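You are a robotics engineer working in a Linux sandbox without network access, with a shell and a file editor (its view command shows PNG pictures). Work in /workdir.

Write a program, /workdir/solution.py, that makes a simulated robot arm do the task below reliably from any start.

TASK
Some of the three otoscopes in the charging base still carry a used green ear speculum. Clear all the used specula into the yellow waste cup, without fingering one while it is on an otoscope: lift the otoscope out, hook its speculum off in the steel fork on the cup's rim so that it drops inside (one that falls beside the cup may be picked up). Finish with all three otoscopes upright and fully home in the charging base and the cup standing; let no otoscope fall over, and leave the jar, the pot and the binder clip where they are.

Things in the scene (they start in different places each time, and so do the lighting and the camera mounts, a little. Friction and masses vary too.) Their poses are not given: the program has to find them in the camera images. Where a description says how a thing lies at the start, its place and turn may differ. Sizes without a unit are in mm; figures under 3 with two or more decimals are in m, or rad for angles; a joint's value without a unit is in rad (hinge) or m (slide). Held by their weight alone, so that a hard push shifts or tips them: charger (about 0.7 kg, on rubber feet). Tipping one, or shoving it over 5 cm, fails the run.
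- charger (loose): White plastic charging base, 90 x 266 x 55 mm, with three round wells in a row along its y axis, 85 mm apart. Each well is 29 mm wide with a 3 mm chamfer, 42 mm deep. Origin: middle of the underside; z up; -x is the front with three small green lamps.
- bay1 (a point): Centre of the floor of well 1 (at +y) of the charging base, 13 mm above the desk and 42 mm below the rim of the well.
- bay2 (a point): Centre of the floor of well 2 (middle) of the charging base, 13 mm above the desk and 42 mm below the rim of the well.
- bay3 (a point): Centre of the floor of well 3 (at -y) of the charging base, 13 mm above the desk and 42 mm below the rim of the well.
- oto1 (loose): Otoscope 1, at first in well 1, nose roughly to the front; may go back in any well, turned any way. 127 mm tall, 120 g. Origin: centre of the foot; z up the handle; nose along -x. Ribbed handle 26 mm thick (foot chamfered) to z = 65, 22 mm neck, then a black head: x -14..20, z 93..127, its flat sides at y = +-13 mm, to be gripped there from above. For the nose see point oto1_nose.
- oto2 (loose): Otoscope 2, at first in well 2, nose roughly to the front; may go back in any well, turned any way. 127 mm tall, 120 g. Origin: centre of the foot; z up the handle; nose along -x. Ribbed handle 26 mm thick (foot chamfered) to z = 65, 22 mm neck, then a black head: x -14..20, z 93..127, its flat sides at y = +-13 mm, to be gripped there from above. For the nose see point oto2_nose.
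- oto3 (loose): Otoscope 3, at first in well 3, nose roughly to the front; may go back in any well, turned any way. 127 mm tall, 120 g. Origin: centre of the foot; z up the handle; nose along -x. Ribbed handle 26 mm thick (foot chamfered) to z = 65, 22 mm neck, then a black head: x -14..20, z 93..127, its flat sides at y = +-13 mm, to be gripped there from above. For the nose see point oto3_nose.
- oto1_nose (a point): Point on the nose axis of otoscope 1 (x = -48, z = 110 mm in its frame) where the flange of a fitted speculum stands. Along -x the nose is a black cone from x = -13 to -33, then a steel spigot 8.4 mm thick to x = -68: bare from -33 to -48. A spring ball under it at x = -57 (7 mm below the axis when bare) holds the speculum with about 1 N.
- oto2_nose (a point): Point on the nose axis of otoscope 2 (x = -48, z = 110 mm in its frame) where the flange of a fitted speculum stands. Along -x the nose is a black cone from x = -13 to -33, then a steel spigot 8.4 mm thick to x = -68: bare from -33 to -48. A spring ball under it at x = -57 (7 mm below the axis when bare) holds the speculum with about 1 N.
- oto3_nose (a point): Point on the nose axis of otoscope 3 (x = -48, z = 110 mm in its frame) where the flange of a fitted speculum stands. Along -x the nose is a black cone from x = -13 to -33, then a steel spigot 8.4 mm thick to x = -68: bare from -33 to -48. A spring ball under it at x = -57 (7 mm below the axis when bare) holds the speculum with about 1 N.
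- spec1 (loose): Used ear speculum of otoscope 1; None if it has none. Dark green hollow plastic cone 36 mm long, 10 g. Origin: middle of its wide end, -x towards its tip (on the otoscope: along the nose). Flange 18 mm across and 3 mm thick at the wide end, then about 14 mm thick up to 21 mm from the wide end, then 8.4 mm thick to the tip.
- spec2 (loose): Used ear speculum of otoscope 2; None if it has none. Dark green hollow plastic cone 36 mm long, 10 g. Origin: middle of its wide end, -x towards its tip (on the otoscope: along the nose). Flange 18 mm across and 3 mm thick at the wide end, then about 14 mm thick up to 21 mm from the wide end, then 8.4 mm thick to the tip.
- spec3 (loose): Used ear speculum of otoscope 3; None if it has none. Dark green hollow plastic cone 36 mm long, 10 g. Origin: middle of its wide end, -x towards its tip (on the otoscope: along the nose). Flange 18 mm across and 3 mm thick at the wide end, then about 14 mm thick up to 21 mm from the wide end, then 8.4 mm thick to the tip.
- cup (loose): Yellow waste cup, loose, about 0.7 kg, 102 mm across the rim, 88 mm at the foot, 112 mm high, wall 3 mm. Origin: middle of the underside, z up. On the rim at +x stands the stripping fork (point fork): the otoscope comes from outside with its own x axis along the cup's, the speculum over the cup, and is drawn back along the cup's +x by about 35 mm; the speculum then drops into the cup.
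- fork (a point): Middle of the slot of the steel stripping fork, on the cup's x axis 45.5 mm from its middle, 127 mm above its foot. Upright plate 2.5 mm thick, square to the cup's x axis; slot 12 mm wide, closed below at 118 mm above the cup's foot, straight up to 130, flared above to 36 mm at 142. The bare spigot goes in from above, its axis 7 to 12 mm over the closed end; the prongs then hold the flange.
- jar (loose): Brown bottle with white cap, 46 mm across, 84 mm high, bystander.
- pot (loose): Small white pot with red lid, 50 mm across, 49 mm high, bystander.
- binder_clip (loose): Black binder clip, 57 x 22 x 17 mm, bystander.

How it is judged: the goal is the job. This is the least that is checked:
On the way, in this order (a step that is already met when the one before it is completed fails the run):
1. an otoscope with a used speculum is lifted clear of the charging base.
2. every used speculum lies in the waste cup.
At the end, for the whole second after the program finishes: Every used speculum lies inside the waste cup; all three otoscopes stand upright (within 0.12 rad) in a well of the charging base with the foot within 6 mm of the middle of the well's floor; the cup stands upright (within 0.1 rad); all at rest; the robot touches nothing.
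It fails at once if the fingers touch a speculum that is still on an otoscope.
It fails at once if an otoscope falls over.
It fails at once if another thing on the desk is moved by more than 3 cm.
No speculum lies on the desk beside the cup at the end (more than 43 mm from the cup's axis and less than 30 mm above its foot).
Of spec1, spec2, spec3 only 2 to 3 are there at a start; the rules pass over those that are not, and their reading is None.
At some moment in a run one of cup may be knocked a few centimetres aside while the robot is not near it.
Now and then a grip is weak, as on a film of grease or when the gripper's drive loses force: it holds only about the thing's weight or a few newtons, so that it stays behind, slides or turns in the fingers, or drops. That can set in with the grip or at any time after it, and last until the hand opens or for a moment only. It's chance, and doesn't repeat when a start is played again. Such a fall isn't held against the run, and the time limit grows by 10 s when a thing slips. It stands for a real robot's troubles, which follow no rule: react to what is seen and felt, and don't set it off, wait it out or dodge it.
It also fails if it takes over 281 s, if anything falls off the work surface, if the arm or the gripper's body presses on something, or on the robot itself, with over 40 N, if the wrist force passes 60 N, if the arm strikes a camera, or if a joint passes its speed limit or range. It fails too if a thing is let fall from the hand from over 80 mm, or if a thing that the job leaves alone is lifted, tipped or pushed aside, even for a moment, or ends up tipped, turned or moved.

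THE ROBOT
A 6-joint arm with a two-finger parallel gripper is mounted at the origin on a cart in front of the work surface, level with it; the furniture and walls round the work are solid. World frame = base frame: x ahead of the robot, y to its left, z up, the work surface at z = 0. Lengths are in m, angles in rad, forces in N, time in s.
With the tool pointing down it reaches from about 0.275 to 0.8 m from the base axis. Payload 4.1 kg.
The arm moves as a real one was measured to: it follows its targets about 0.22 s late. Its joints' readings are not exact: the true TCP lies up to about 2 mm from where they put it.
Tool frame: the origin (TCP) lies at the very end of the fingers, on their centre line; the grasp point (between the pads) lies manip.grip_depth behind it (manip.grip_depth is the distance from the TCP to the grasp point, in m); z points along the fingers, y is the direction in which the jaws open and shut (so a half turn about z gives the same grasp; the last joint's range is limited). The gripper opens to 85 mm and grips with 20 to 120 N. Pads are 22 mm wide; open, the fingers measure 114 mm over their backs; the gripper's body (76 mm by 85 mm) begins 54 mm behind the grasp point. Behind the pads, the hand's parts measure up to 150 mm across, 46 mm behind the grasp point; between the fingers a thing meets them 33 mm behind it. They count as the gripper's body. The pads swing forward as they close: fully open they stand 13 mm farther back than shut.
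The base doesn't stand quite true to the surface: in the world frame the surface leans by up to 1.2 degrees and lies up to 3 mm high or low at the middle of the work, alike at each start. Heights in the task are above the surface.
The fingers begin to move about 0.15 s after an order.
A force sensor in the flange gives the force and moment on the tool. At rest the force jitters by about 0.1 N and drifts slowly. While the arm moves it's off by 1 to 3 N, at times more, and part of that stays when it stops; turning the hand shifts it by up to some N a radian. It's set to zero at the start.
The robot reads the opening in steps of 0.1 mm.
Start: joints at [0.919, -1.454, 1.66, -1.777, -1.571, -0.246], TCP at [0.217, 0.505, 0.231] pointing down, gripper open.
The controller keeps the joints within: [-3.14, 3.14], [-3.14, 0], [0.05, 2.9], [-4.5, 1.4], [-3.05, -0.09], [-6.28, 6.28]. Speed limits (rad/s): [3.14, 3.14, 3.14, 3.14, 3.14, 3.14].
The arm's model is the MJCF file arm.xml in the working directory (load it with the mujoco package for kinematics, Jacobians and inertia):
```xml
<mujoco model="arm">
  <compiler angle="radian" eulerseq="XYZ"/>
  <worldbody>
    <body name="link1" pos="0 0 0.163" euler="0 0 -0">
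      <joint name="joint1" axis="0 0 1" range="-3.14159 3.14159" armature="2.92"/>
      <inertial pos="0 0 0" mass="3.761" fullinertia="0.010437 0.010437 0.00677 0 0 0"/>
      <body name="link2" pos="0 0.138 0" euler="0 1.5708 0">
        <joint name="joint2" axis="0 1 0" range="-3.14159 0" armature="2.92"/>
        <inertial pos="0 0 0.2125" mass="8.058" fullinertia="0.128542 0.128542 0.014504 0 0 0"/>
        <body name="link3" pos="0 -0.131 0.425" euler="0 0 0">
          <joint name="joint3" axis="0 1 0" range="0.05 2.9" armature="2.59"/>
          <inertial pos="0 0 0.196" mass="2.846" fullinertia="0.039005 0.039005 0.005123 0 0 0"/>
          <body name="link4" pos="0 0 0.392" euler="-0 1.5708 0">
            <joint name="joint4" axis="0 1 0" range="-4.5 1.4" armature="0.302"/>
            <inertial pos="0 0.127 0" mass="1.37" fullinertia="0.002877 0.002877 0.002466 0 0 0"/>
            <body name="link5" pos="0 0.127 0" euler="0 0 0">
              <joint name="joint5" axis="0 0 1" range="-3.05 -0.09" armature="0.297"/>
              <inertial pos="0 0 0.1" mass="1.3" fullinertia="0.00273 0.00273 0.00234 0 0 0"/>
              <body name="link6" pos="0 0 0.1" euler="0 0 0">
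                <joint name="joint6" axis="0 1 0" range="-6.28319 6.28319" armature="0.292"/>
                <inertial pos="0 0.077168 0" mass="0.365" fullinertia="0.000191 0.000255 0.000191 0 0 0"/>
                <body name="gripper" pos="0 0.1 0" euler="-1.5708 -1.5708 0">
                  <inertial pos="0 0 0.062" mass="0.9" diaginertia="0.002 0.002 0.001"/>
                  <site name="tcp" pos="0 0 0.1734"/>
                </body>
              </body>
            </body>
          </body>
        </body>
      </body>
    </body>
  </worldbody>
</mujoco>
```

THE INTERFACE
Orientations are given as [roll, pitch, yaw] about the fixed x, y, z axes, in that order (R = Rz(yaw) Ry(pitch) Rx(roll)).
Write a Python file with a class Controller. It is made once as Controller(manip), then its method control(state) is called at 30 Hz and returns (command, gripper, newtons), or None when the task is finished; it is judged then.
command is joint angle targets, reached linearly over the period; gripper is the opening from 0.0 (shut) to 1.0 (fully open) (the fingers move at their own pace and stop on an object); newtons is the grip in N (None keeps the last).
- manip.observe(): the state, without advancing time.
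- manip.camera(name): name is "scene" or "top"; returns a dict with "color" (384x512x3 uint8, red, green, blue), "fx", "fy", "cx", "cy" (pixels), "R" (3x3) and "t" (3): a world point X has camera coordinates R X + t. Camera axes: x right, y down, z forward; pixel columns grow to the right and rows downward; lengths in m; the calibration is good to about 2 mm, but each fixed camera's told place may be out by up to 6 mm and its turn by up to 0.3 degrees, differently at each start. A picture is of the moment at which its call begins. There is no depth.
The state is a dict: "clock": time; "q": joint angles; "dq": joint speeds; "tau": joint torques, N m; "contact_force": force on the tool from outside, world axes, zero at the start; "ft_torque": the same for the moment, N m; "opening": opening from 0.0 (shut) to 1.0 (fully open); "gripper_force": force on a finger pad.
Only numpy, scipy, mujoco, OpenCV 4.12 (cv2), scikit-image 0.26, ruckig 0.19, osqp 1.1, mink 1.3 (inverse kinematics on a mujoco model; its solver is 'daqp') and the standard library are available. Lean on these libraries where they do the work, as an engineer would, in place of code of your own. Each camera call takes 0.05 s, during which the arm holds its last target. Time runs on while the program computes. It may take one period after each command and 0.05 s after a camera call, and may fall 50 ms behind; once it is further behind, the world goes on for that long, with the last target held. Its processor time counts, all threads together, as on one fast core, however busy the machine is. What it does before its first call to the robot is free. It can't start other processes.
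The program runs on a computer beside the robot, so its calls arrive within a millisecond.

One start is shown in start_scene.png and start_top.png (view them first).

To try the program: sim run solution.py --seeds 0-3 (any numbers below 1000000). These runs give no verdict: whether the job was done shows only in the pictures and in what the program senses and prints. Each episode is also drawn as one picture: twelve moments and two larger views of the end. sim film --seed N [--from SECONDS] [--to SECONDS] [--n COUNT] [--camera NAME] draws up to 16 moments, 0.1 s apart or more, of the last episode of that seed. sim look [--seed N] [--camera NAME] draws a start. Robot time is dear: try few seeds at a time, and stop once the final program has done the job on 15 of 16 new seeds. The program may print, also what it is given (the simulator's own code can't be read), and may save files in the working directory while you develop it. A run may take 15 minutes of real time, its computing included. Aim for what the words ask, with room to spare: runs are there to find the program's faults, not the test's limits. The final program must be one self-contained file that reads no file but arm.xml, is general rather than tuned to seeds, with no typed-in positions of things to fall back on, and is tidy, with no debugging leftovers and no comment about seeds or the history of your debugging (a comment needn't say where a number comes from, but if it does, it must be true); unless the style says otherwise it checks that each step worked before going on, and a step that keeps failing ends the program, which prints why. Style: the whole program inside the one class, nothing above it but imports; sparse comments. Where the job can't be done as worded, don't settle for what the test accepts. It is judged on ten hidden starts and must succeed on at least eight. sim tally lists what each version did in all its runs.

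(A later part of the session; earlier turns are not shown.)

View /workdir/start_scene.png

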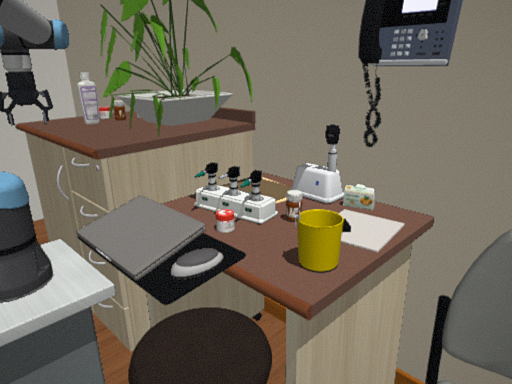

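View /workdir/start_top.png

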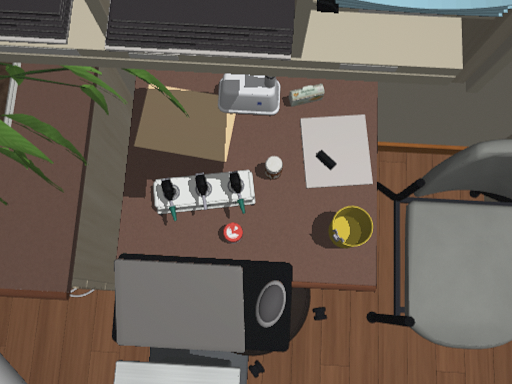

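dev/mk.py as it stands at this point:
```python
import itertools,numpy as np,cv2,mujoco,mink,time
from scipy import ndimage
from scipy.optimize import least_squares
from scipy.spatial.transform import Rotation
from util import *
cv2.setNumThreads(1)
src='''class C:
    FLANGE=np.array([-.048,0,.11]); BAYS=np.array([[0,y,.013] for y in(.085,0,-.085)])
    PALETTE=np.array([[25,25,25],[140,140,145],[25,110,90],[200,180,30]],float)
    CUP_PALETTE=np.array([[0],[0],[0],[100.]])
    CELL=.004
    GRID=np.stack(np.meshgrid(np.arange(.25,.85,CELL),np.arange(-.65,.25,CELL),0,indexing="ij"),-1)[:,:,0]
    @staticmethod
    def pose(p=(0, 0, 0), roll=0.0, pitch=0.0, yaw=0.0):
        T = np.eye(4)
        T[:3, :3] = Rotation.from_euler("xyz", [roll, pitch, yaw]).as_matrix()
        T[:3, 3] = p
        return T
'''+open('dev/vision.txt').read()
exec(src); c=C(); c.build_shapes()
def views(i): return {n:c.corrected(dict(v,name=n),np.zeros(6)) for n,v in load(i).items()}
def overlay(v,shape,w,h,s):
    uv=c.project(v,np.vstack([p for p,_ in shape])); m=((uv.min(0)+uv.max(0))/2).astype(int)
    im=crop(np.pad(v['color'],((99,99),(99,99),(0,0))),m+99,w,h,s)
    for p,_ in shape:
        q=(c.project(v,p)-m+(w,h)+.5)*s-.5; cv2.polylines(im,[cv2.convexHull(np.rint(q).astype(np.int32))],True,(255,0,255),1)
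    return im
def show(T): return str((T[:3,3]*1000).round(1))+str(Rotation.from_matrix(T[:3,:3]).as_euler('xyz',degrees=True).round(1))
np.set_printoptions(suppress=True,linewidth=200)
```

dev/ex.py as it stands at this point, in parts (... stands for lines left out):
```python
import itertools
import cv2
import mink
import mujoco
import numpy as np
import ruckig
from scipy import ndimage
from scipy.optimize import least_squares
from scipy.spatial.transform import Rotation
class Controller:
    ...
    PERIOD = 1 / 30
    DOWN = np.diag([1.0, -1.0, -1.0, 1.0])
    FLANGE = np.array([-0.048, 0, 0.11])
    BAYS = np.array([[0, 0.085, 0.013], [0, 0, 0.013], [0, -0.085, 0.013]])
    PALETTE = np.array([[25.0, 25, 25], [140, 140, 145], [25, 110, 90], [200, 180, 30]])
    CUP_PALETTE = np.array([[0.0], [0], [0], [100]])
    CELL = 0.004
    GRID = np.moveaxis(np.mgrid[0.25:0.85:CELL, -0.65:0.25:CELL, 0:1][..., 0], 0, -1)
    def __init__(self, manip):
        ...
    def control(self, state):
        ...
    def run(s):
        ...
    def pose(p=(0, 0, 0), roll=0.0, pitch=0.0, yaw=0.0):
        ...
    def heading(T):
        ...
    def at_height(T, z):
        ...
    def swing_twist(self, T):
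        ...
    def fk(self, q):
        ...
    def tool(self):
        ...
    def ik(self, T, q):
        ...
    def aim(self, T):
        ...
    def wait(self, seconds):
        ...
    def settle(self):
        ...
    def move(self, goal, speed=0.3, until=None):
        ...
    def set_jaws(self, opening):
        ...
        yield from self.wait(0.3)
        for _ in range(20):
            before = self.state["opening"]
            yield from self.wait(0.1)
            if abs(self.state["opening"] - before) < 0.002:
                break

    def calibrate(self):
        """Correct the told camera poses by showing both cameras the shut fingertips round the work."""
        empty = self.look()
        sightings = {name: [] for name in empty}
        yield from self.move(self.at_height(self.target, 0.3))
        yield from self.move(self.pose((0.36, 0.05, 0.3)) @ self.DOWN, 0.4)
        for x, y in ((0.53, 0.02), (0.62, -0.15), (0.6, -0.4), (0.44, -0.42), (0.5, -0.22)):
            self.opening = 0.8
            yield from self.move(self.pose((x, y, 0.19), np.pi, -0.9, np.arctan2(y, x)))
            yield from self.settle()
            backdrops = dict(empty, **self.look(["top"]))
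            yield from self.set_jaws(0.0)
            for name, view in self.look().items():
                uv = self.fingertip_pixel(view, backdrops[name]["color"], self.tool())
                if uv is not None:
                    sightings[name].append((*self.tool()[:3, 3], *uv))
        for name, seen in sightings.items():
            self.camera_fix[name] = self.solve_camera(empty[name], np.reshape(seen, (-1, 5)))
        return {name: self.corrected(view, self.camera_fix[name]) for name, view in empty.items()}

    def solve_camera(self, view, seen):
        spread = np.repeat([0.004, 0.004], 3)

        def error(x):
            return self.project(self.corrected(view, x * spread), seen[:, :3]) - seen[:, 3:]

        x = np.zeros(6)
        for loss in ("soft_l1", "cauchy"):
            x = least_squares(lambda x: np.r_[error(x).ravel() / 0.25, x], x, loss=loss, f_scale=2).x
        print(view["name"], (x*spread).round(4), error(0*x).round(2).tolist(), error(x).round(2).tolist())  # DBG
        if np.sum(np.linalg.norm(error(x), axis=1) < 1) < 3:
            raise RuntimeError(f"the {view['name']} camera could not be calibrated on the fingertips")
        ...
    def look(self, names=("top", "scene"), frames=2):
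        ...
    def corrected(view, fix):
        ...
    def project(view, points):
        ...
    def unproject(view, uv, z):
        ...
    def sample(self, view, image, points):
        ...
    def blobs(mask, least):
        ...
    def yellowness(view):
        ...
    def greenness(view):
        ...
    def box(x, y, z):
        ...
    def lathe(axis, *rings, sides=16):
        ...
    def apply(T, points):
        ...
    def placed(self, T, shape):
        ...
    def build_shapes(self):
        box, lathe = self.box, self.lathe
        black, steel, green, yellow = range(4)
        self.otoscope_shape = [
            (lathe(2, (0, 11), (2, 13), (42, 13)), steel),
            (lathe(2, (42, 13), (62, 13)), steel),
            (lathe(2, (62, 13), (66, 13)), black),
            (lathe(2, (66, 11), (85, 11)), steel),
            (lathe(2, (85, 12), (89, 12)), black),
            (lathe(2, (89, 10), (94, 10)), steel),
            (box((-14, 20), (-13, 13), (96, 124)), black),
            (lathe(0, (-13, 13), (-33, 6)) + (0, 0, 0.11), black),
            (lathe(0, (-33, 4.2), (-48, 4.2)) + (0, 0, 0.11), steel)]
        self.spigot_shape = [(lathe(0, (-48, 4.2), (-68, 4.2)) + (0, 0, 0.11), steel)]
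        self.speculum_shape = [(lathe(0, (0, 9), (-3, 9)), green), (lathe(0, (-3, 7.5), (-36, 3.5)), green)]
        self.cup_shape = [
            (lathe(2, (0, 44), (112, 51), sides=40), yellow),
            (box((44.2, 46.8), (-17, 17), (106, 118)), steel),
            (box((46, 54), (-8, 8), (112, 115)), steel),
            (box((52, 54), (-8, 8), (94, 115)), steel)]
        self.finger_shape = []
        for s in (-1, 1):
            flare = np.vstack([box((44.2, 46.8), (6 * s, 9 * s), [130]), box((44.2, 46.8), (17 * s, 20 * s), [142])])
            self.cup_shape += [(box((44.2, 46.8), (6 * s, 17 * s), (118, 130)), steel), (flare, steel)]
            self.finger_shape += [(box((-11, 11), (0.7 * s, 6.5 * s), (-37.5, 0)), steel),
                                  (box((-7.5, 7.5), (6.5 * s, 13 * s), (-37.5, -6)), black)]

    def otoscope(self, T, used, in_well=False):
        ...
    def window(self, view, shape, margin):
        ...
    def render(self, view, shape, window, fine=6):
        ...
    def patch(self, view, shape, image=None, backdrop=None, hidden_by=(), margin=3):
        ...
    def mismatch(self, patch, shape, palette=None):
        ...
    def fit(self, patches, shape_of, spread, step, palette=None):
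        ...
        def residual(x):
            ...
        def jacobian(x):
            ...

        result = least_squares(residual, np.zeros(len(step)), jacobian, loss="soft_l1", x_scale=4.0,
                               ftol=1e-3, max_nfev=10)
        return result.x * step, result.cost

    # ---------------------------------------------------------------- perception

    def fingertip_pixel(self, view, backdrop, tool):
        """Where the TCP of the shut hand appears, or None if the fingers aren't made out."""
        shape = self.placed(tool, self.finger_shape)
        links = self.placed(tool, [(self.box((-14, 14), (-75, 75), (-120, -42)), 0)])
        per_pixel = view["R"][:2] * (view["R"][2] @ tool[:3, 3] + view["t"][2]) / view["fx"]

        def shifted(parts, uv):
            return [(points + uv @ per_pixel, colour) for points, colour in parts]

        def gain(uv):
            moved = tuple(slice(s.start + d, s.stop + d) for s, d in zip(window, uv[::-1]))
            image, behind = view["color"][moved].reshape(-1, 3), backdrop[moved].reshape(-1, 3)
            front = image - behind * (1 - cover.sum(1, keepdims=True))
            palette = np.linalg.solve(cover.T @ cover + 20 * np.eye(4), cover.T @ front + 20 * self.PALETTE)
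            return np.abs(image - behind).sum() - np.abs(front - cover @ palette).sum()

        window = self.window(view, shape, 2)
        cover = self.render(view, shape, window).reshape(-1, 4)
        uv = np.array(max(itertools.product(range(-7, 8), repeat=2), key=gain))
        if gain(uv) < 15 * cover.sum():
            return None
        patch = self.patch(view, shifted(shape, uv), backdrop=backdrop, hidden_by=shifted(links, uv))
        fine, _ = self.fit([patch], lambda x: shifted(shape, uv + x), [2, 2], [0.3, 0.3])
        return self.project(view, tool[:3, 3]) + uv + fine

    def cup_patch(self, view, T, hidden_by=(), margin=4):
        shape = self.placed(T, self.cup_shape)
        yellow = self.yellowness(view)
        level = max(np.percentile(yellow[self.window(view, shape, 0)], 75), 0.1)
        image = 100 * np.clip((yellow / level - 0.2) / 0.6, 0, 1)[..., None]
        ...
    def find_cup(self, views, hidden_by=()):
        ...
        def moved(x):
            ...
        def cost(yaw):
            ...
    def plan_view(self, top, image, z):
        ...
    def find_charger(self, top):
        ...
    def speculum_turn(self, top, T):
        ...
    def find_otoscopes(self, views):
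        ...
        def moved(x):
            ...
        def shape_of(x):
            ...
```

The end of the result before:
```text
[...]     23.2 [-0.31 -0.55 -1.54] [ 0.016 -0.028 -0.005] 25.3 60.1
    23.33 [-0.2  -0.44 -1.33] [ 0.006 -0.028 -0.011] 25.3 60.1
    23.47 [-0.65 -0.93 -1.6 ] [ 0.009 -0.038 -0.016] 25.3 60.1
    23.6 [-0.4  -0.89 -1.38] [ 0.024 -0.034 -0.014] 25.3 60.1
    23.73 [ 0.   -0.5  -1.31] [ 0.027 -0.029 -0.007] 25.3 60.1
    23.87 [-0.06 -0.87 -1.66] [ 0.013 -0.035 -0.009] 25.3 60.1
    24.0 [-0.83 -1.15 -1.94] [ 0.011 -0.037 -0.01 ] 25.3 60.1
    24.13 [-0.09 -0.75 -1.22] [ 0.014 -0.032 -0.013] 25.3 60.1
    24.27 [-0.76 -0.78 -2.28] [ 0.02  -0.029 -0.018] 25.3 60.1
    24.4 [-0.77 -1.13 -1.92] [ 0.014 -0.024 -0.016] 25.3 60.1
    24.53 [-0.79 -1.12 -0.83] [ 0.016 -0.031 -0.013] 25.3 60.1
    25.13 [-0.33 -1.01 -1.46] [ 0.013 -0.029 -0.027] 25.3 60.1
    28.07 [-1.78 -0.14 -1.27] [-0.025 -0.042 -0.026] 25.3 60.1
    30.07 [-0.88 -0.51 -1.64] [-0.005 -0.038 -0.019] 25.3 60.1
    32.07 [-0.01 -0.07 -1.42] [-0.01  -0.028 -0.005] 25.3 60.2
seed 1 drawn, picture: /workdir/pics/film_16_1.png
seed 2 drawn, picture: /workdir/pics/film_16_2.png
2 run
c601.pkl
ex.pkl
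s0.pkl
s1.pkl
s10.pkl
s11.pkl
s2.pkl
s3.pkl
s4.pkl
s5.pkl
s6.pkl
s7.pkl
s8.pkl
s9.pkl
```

```bash
cd /workdir; cat > dev/job.txt <<'E'
    def run(s):
        import pickle,os
        L=[];f=s.fingertip_pixel
        def g(v,b,T):
            L.append((dict(v,color=v['color'].round().astype(np.uint8)),b.round().astype(np.uint8),T)); return None
        s.fingertip_pixel=g; s.solve_camera=lambda *a:np.zeros(6)
        yield from s.calibrate()
        pickle.dump(L,open('data/last.pkl','wb'))
E
cat dev/head.txt dev/job.txt dev/motion.txt dev/vision.txt > dev/ex.py; for i in 1 2 6 9; do sim run dev/ex.py --seeds $i >/dev/null; mv data/last.pkl data/k$i.pkl; done
cat > dev/t2.py <<'E'
from mk import *
A=[]
for i in (1,2,6,9):
    L=pickle.load(open(f'data/k{i}.pkl','rb'))
    for n in('top','scene'):
        S=[]
        for v,b,T in L:
            if v['name']!=n: continue
            v['color']=v['color'].astype(np.float32); uv=c.fingertip_pixel(v,b.astype(np.float32),T)
            d=np.zeros(2) if uv is None else uv-c.project(v,T[:3,3]); S.append(d.round(2).tolist())
            A.append(overlay(dict(v,cx=v['cx']+d[0],cy=v['cy']+d[1]),c.placed(T,c.finger_shape),16,16,6))
        print(i,n,S)
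cv2.imwrite('pics/a.png',grid(A,10))
V,L,H=pickle.load(open('data/c601.pkl','rb'))
B=[]
for v,T in L:
    v=v['scene'];sh=c.otoscope(T@H,True)
    B+=[overlay(v,sh,50,55,6)]
cv2.imwrite('pics/b.png',grid(B,3))
E
python dev/t2.py
```

View /workdir/pics/a.png

View /workdir/pics/b.png

```text
1 top [[-3.04, 3.16], [-3.25, 2.62], [-3.3, 2.47], [-3.5, 2.58], [-2.86, 2.02]]
1 scene [[0.3, -0.89], [-4.54, -4.24], [-0.66, -0.98], [-2.68, -2.89], [-3.51, -3.0]]
2 top [[-0.71, -1.57], [-0.78, -1.51], [-0.53, -1.62], [-1.39, -0.83], [-1.26, 8.52]]
2 scene [[-3.1, -1.79], [-4.09, -2.42], [-3.77, -1.23], [-1.94, 0.36], [-3.56, -1.33]]
6 top [[0.21, 1.04], [4.65, 9.16], [0.35, -0.11], [0.1, 1.13], [-0.35, 1.47]]
6 scene [[-2.24, -2.88], [-2.98, -3.37], [-2.12, -3.16], [0.37, -1.61], [-3.81, -3.87]]
9 top [[-0.74, -2.36], [-0.96, -2.27], [-1.17, -2.18], [-1.26, -2.32], [-1.18, -2.02]]
9 scene [[-1.7, -2.43], [-4.36, -4.03], [-1.62, -1.97], [-2.41, -1.85], [-3.58, -3.06]]
```

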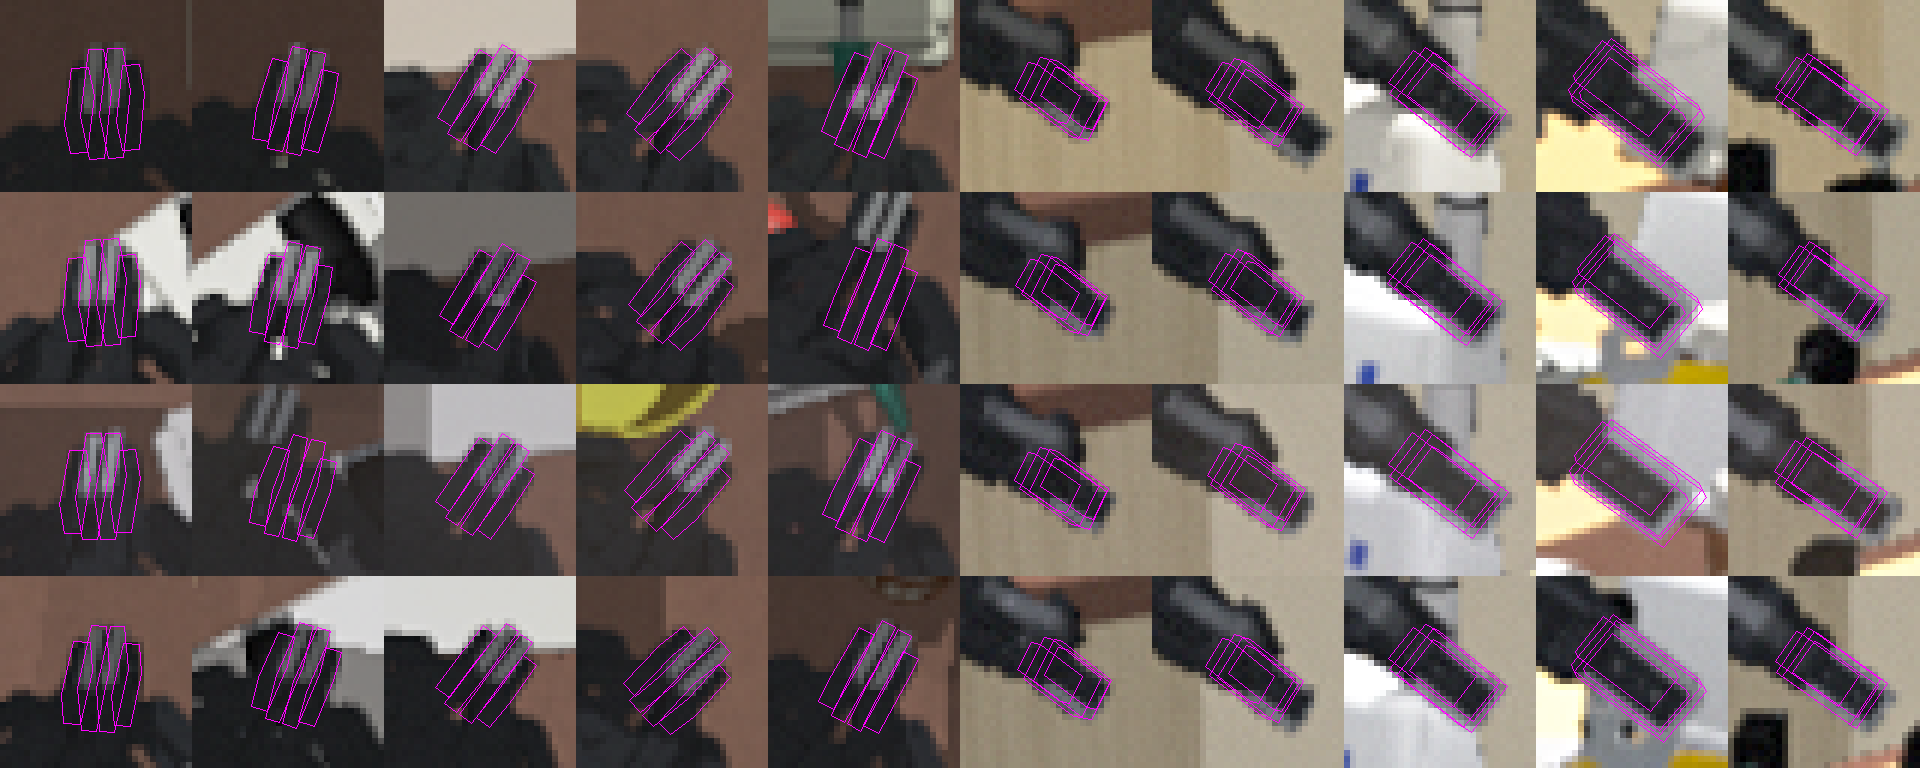

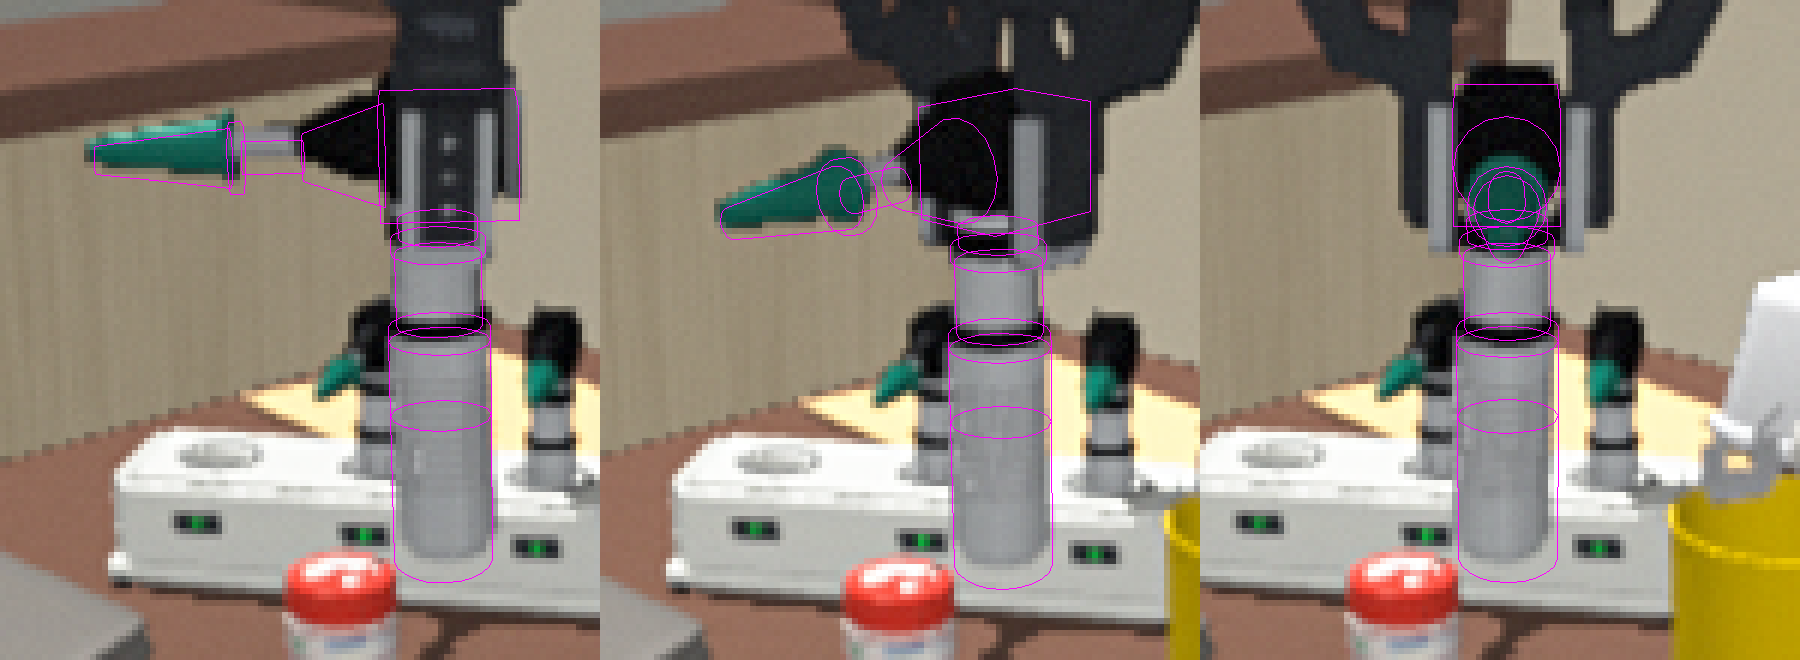

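```bash
cd /workdir; cat > dev/t3.py <<'E'
from mk import *
L=pickle.load(open('data/ex.pkl','rb'));A=[]
for k,ax in((11,1),(14,0)):
    v=c.corrected(L[k]['scene'],np.zeros(6));T=L[k]['T']
    z,a=np.mgrid[-80:10:.1,-45:45:.1]/1000
    near=np.sign((np.linalg.inv(T)@np.r_[v['eye'],1])[1-ax])*(.011 if ax else .0065)
    P=np.zeros(z.shape+(3,));P[...,2]=z;P[...,ax]=a;P[...,1-ax]=near
    im=np.dstack([c.sample(v,v['color'][...,j].astype(float),c.apply(T,P)) for j in(2,1,0)]); im=np.clip(im*1.4,0,255).astype(np.uint8)
    im[::100,::3]=(0,0,255);im[::3,50::100]=(0,0,255);A.append(im)
cv2.imwrite('pics/a.png',grid(A,2))
E
python dev/t3.py
```

View /workdir/pics/a.png

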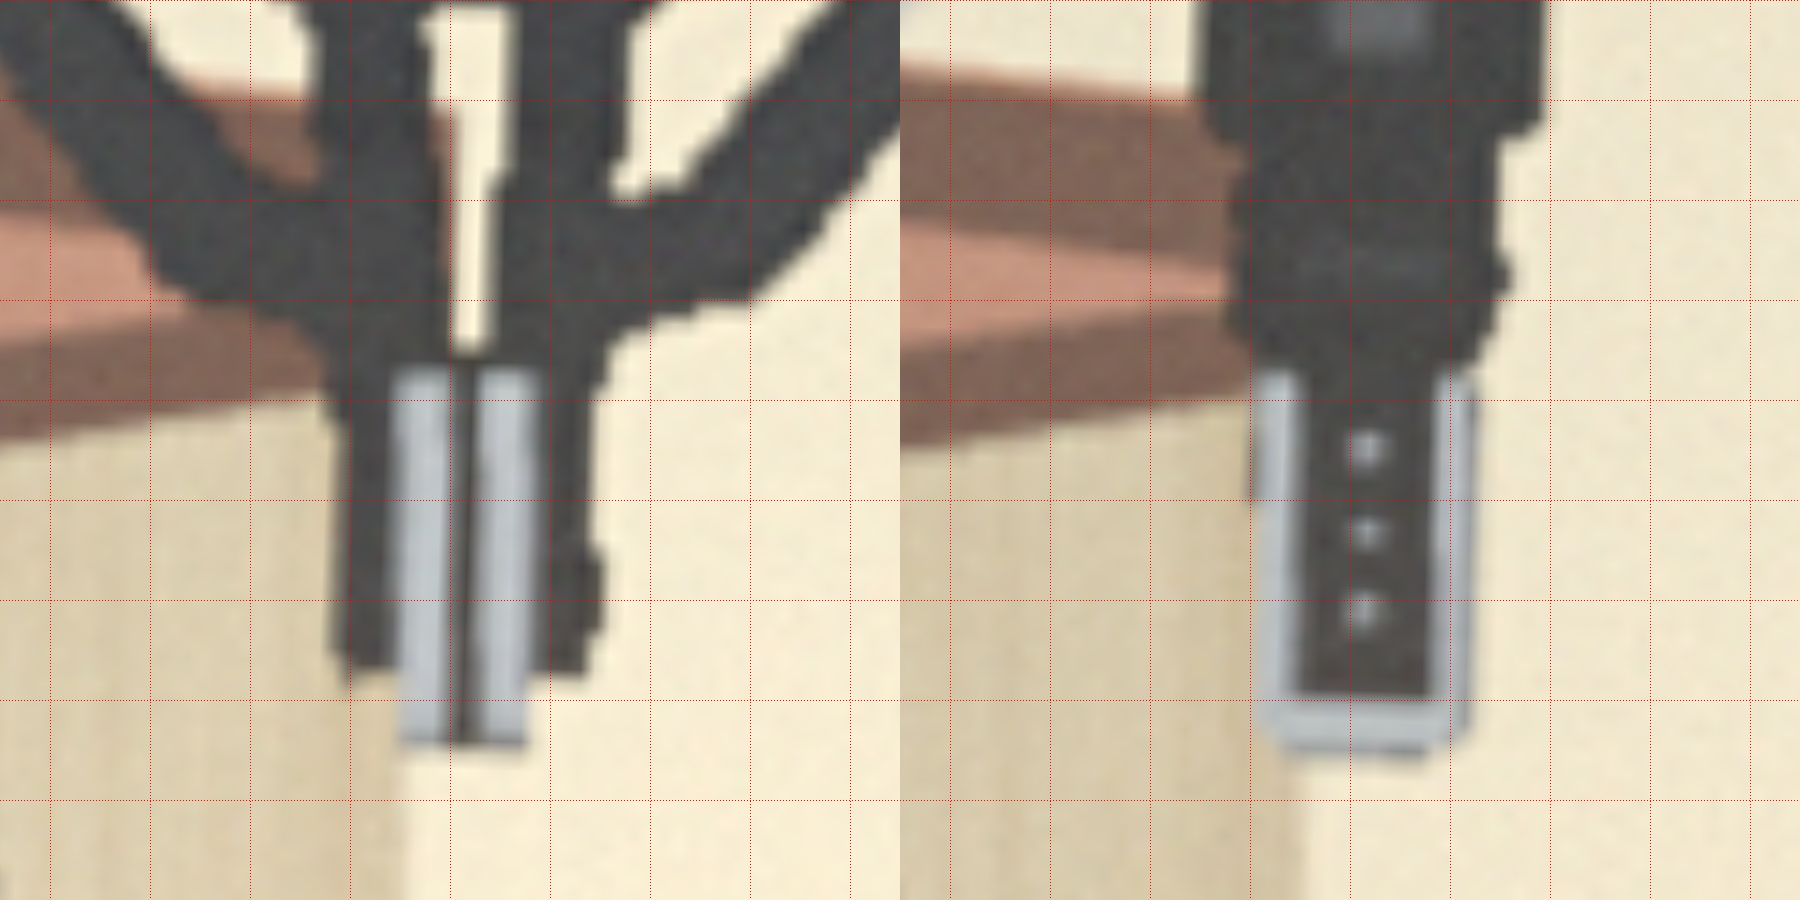

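```bash
cd /workdir; cat > dev/ed.py <<'E'
import re
def sub(f,a,b):
    s=open(f).read(); assert s.count(a)==1,(s.count(a),a); open(f,'w').write(s.replace(a,b))
def method(f,name,new):
    s=open(f).read(); m=re.search(r'^    def %s\(.*?(?=^    def |^    @|^    # ---|\Z)'%name,s,re.S|re.M); assert m,name
    open(f,'w').write(s[:m.start()]+(new.strip('\n')+'\n\n' if new else '')+s[m.end():])
E
cat > dev/e.py <<'E'
from ed import *
V='dev/vision.txt'
sub(V,"""            self.finger_shape += [(box((-11, 11), (0.7 * s, 6.5 * s), (-37.5, 0)), steel),
                                  (box((-7.5, 7.5), (6.5 * s, 13 * s), (-37.5, -6)), black)]
""","""            link = np.vstack([box((-13, 13), (15 * s, 29 * s), [-44]), box((-13, 13), (35 * s, 49 * s), [-70])])
            self.finger_shape += [
                (box((-11, 11), (0, 7 * s), (-37.5, 0)), black),
                (box([-11], (1.3 * s, 7 * s), (-37.5, 0)), steel),
                (box([11], (1.3 * s, 7 * s), (-37.5, 0)), steel),
                (box((-7, 7), (7 * s, 13 * s), (-40, -6)), black),
                (np.vstack([box((-11, 11), (2 * s, 14 * s), [-37.5]), box((-13.5, 13.5), (2 * s, 15 * s), (-44, -57))]), black),
                (box((-17, 17), (4.5 * s, 15.5 * s), (-70, -59)), black),
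                (link, black)]
""")
sub(V,"""            (lathe(2, (0, 11), (2, 13), (42, 13)), steel),
            (lathe(2, (42, 13), (62, 13)), steel),
            (lathe(2, (62, 13), (66, 13)), black),
            (lathe(2, (66, 11), (85, 11)), steel),
            (lathe(2, (85, 12), (89, 12)), black),
            (lathe(2, (89, 10), (94, 10)), steel),
            (box((-14, 20), (-13, 13), (96, 124)), black),
""","""            (lathe(2, (0, 10), (3, 13), (42, 13)), steel),
            (lathe(2, (42, 13), (61, 13)), steel),
            (lathe(2, (61, 13), (65, 13)), black),
            (lathe(2, (65, 11), (84, 11)), steel),
            (lathe(2, (84, 11.5), (89, 11.5)), black),
            (lathe(2, (89, 9), (94, 9)), steel),
            (lathe(0, (-14, 15), (-5, 17), (5, 17), (19, 15)) * (1, 13 / 17, 1) + (0, 0, 0.11), black),
""")
method(V,'fingertip_pixel','''
    def fingertip_pixel(self, view, backdrop, tool):
        """Where the TCP of the shut hand appears, or None if the fingers aren't made out."""
        shape = self.placed(tool, self.finger_shape)
        body = self.placed(tool, [(self.box((-19, 19), (-75, 75), (-120, -68)), 0)])
        per_pixel = view["R"][:2] * (view["R"][2] @ tool[:3, 3] + view["t"][2]) / view["fx"]
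        window = self.window(view, self.placed(tool, [(self.box((-11, 11), (-13, 13), (-42, 0)), 0)]), 2)
        cover = self.render(view, shape, window)

        def shifted(parts, uv):
            return [(points + uv @ per_pixel, colour) for points, colour in parts]

        def likeness(uv):
            moved = tuple(slice(s.start + d, s.stop + d) for s, d in zip(window, uv[::-1]))
            drawn = backdrop[moved] * (1 - cover.sum(2, keepdims=True)) + cover @ self.PALETTE
            return np.corrcoef(np.log(drawn.sum(2) + 30).ravel(), np.log(view["color"][moved].sum(2) + 30).ravel())[0, 1]

        uv = np.array(max(itertools.product(range(-8, 9), repeat=2), key=likeness))
        self.lk = likeness(uv)  # DBG
        if likeness(uv) < 0.6:
            return None
        patch = self.patch(view, shifted(shape, uv), backdrop=backdrop, hidden_by=shifted(body, uv), margin=2)
        fine, _ = self.fit([patch], lambda x: shifted(shape, uv + x), [2, 2], [0.3, 0.3])
        return self.project(view, tool[:3, 3]) + uv + fine
''')
method('dev/motion.txt','calibrate','''
    def calibrate(self):
        """Correct the told camera poses by showing each camera the shut fingertips round the work."""
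        empty = self.look()
        yield from self.move(self.at_height(self.target, 0.3))
        yield from self.move(self.pose((0.36, 0.05, 0.3)) @ self.DOWN, 0.4)
        stations = np.array([[0.47, 0.02, 0.2], [0.63, -0.12, 0.2], [0.58, -0.42, 0.2], [0.44, -0.32, 0.2]])
        for name, route in (("top", stations), ("scene", stations[::-1])):
            seen = []
            for spot in route:
                ray = spot - empty[name]["eye"]
                along = np.r_[spot[:2] / np.linalg.norm(spot[:2]), -0.65] if name == "top" else [0, 0, -1]
                goal = self.pose(spot)
                goal[:3, :3] = Rotation.align_vectors(
                    [along, ray], [[0, 0, 1], [-1 if name == "top" else 1, 0, 0]], [np.inf, 1])[0].as_matrix()
                self.opening = 0.8 if name == "top" else 0.0
                yield from self.move(goal)
                yield from self.settle()
                # Seen from above, the arm's shadow is part of the backdrop.
                backdrop = (self.look([name]) if name == "top" else empty)[name]["color"]
                yield from self.set_jaws(0.0)
                uv = self.fingertip_pixel(self.look([name])[name], backdrop, self.tool())
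                if uv is not None:
                    seen.append((*self.tool()[:3, 3], *uv))
            self.camera_fix[name] = self.solve_camera(empty[name], np.reshape(seen, (-1, 5)))
        return {name: self.corrected(view, self.camera_fix[name]) for name, view in empty.items()}
''')
E
python dev/e.py; cat dev/head.txt dev/job.txt dev/motion.txt dev/vision.txt > dev/ex.py; for i in 1 2 6 9; do sim run dev/ex.py --seeds $i |head -12; mv data/last.pkl data/k$i.pkl; done; sed -i 's/S.append(d.round(2).tolist())/S.append(d.round(2).tolist()+[round(float(c.lk),2)])/; s/grid(A,10)/grid(A,8)/; s/16,16,6/20,20,6/' dev/t2.py; python dev/t2.py
```

View /workdir/pics/a.png

```text
seed 1: ran (26.53 s)
  peaks (forces smoothed over 0.04 s; joint_speed as a share of its limit): {'wrist_N': 0.96, 'joint_speed': 0.59}
seed 1 drawn, picture: /workdir/pics/film_21_1.png
1 run
seed 2: ran (26.57 s)
  peaks (forces smoothed over 0.04 s; joint_speed as a share of its limit): {'wrist_N': 0.97, 'joint_speed': 0.59}
seed 2 drawn, picture: /workdir/pics/film_22_2.png
1 run
seed 6: ran (26.53 s)
  peaks (forces smoothed over 0.04 s; joint_speed as a share of its limit): {'wrist_N': 0.97, 'joint_speed': 0.59}
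seed 6 drawn, picture: /workdir/pics/film_23_6.png
1 run
seed 9: ran (26.57 s)
  peaks (forces smoothed over 0.04 s; joint_speed as a share of its limit): {'wrist_N': 0.97, 'joint_speed': 0.59}
seed 9 drawn, picture: /workdir/pics/film_24_9.png
1 run
1 top [[-2.65, 2.57, 0.77], [-2.9, 2.49, 0.92], [-3.43, 2.39, 0.93], [-3.18, 2.31, 0.92]]
1 scene [[0.69, -0.98, 0.92], [0.5, -0.89, 0.9], [0.28, -0.99, 0.92], [0.44, -0.97, 0.91]]
2 top [[-0.63, -1.47, 0.92], [-0.69, -1.53, 0.93], [-0.84, -1.51, 0.85], [-0.82, -1.27, 0.93]]
2 scene [[-2.35, -0.81, 0.91], [-2.33, -0.82, 0.92], [-1.87, -1.06, 0.91], [-2.02, -1.18, 0.97]]
6 top [[0.74, 0.75, 0.91], [0.36, 0.26, 0.92], [0.47, -0.25, 0.93], [0.72, 0.17, 0.89]]
6 scene [[-1.17, -3.19, 0.93], [-1.26, -3.22, 0.94], [-1.2, -2.64, 0.94], [-1.1, -2.37, 0.96]]
9 top [[-0.6, -2.52, 0.93], [-0.7, -2.42, 0.94], [-1.28, -2.21, 0.92], [-1.23, -2.38, 0.91]]
9 scene [[-2.12, -2.61, 0.94], [-1.75, -2.42, 0.95], [-1.64, -2.47, 0.89], [-2.0, -2.67, 0.96]]
```

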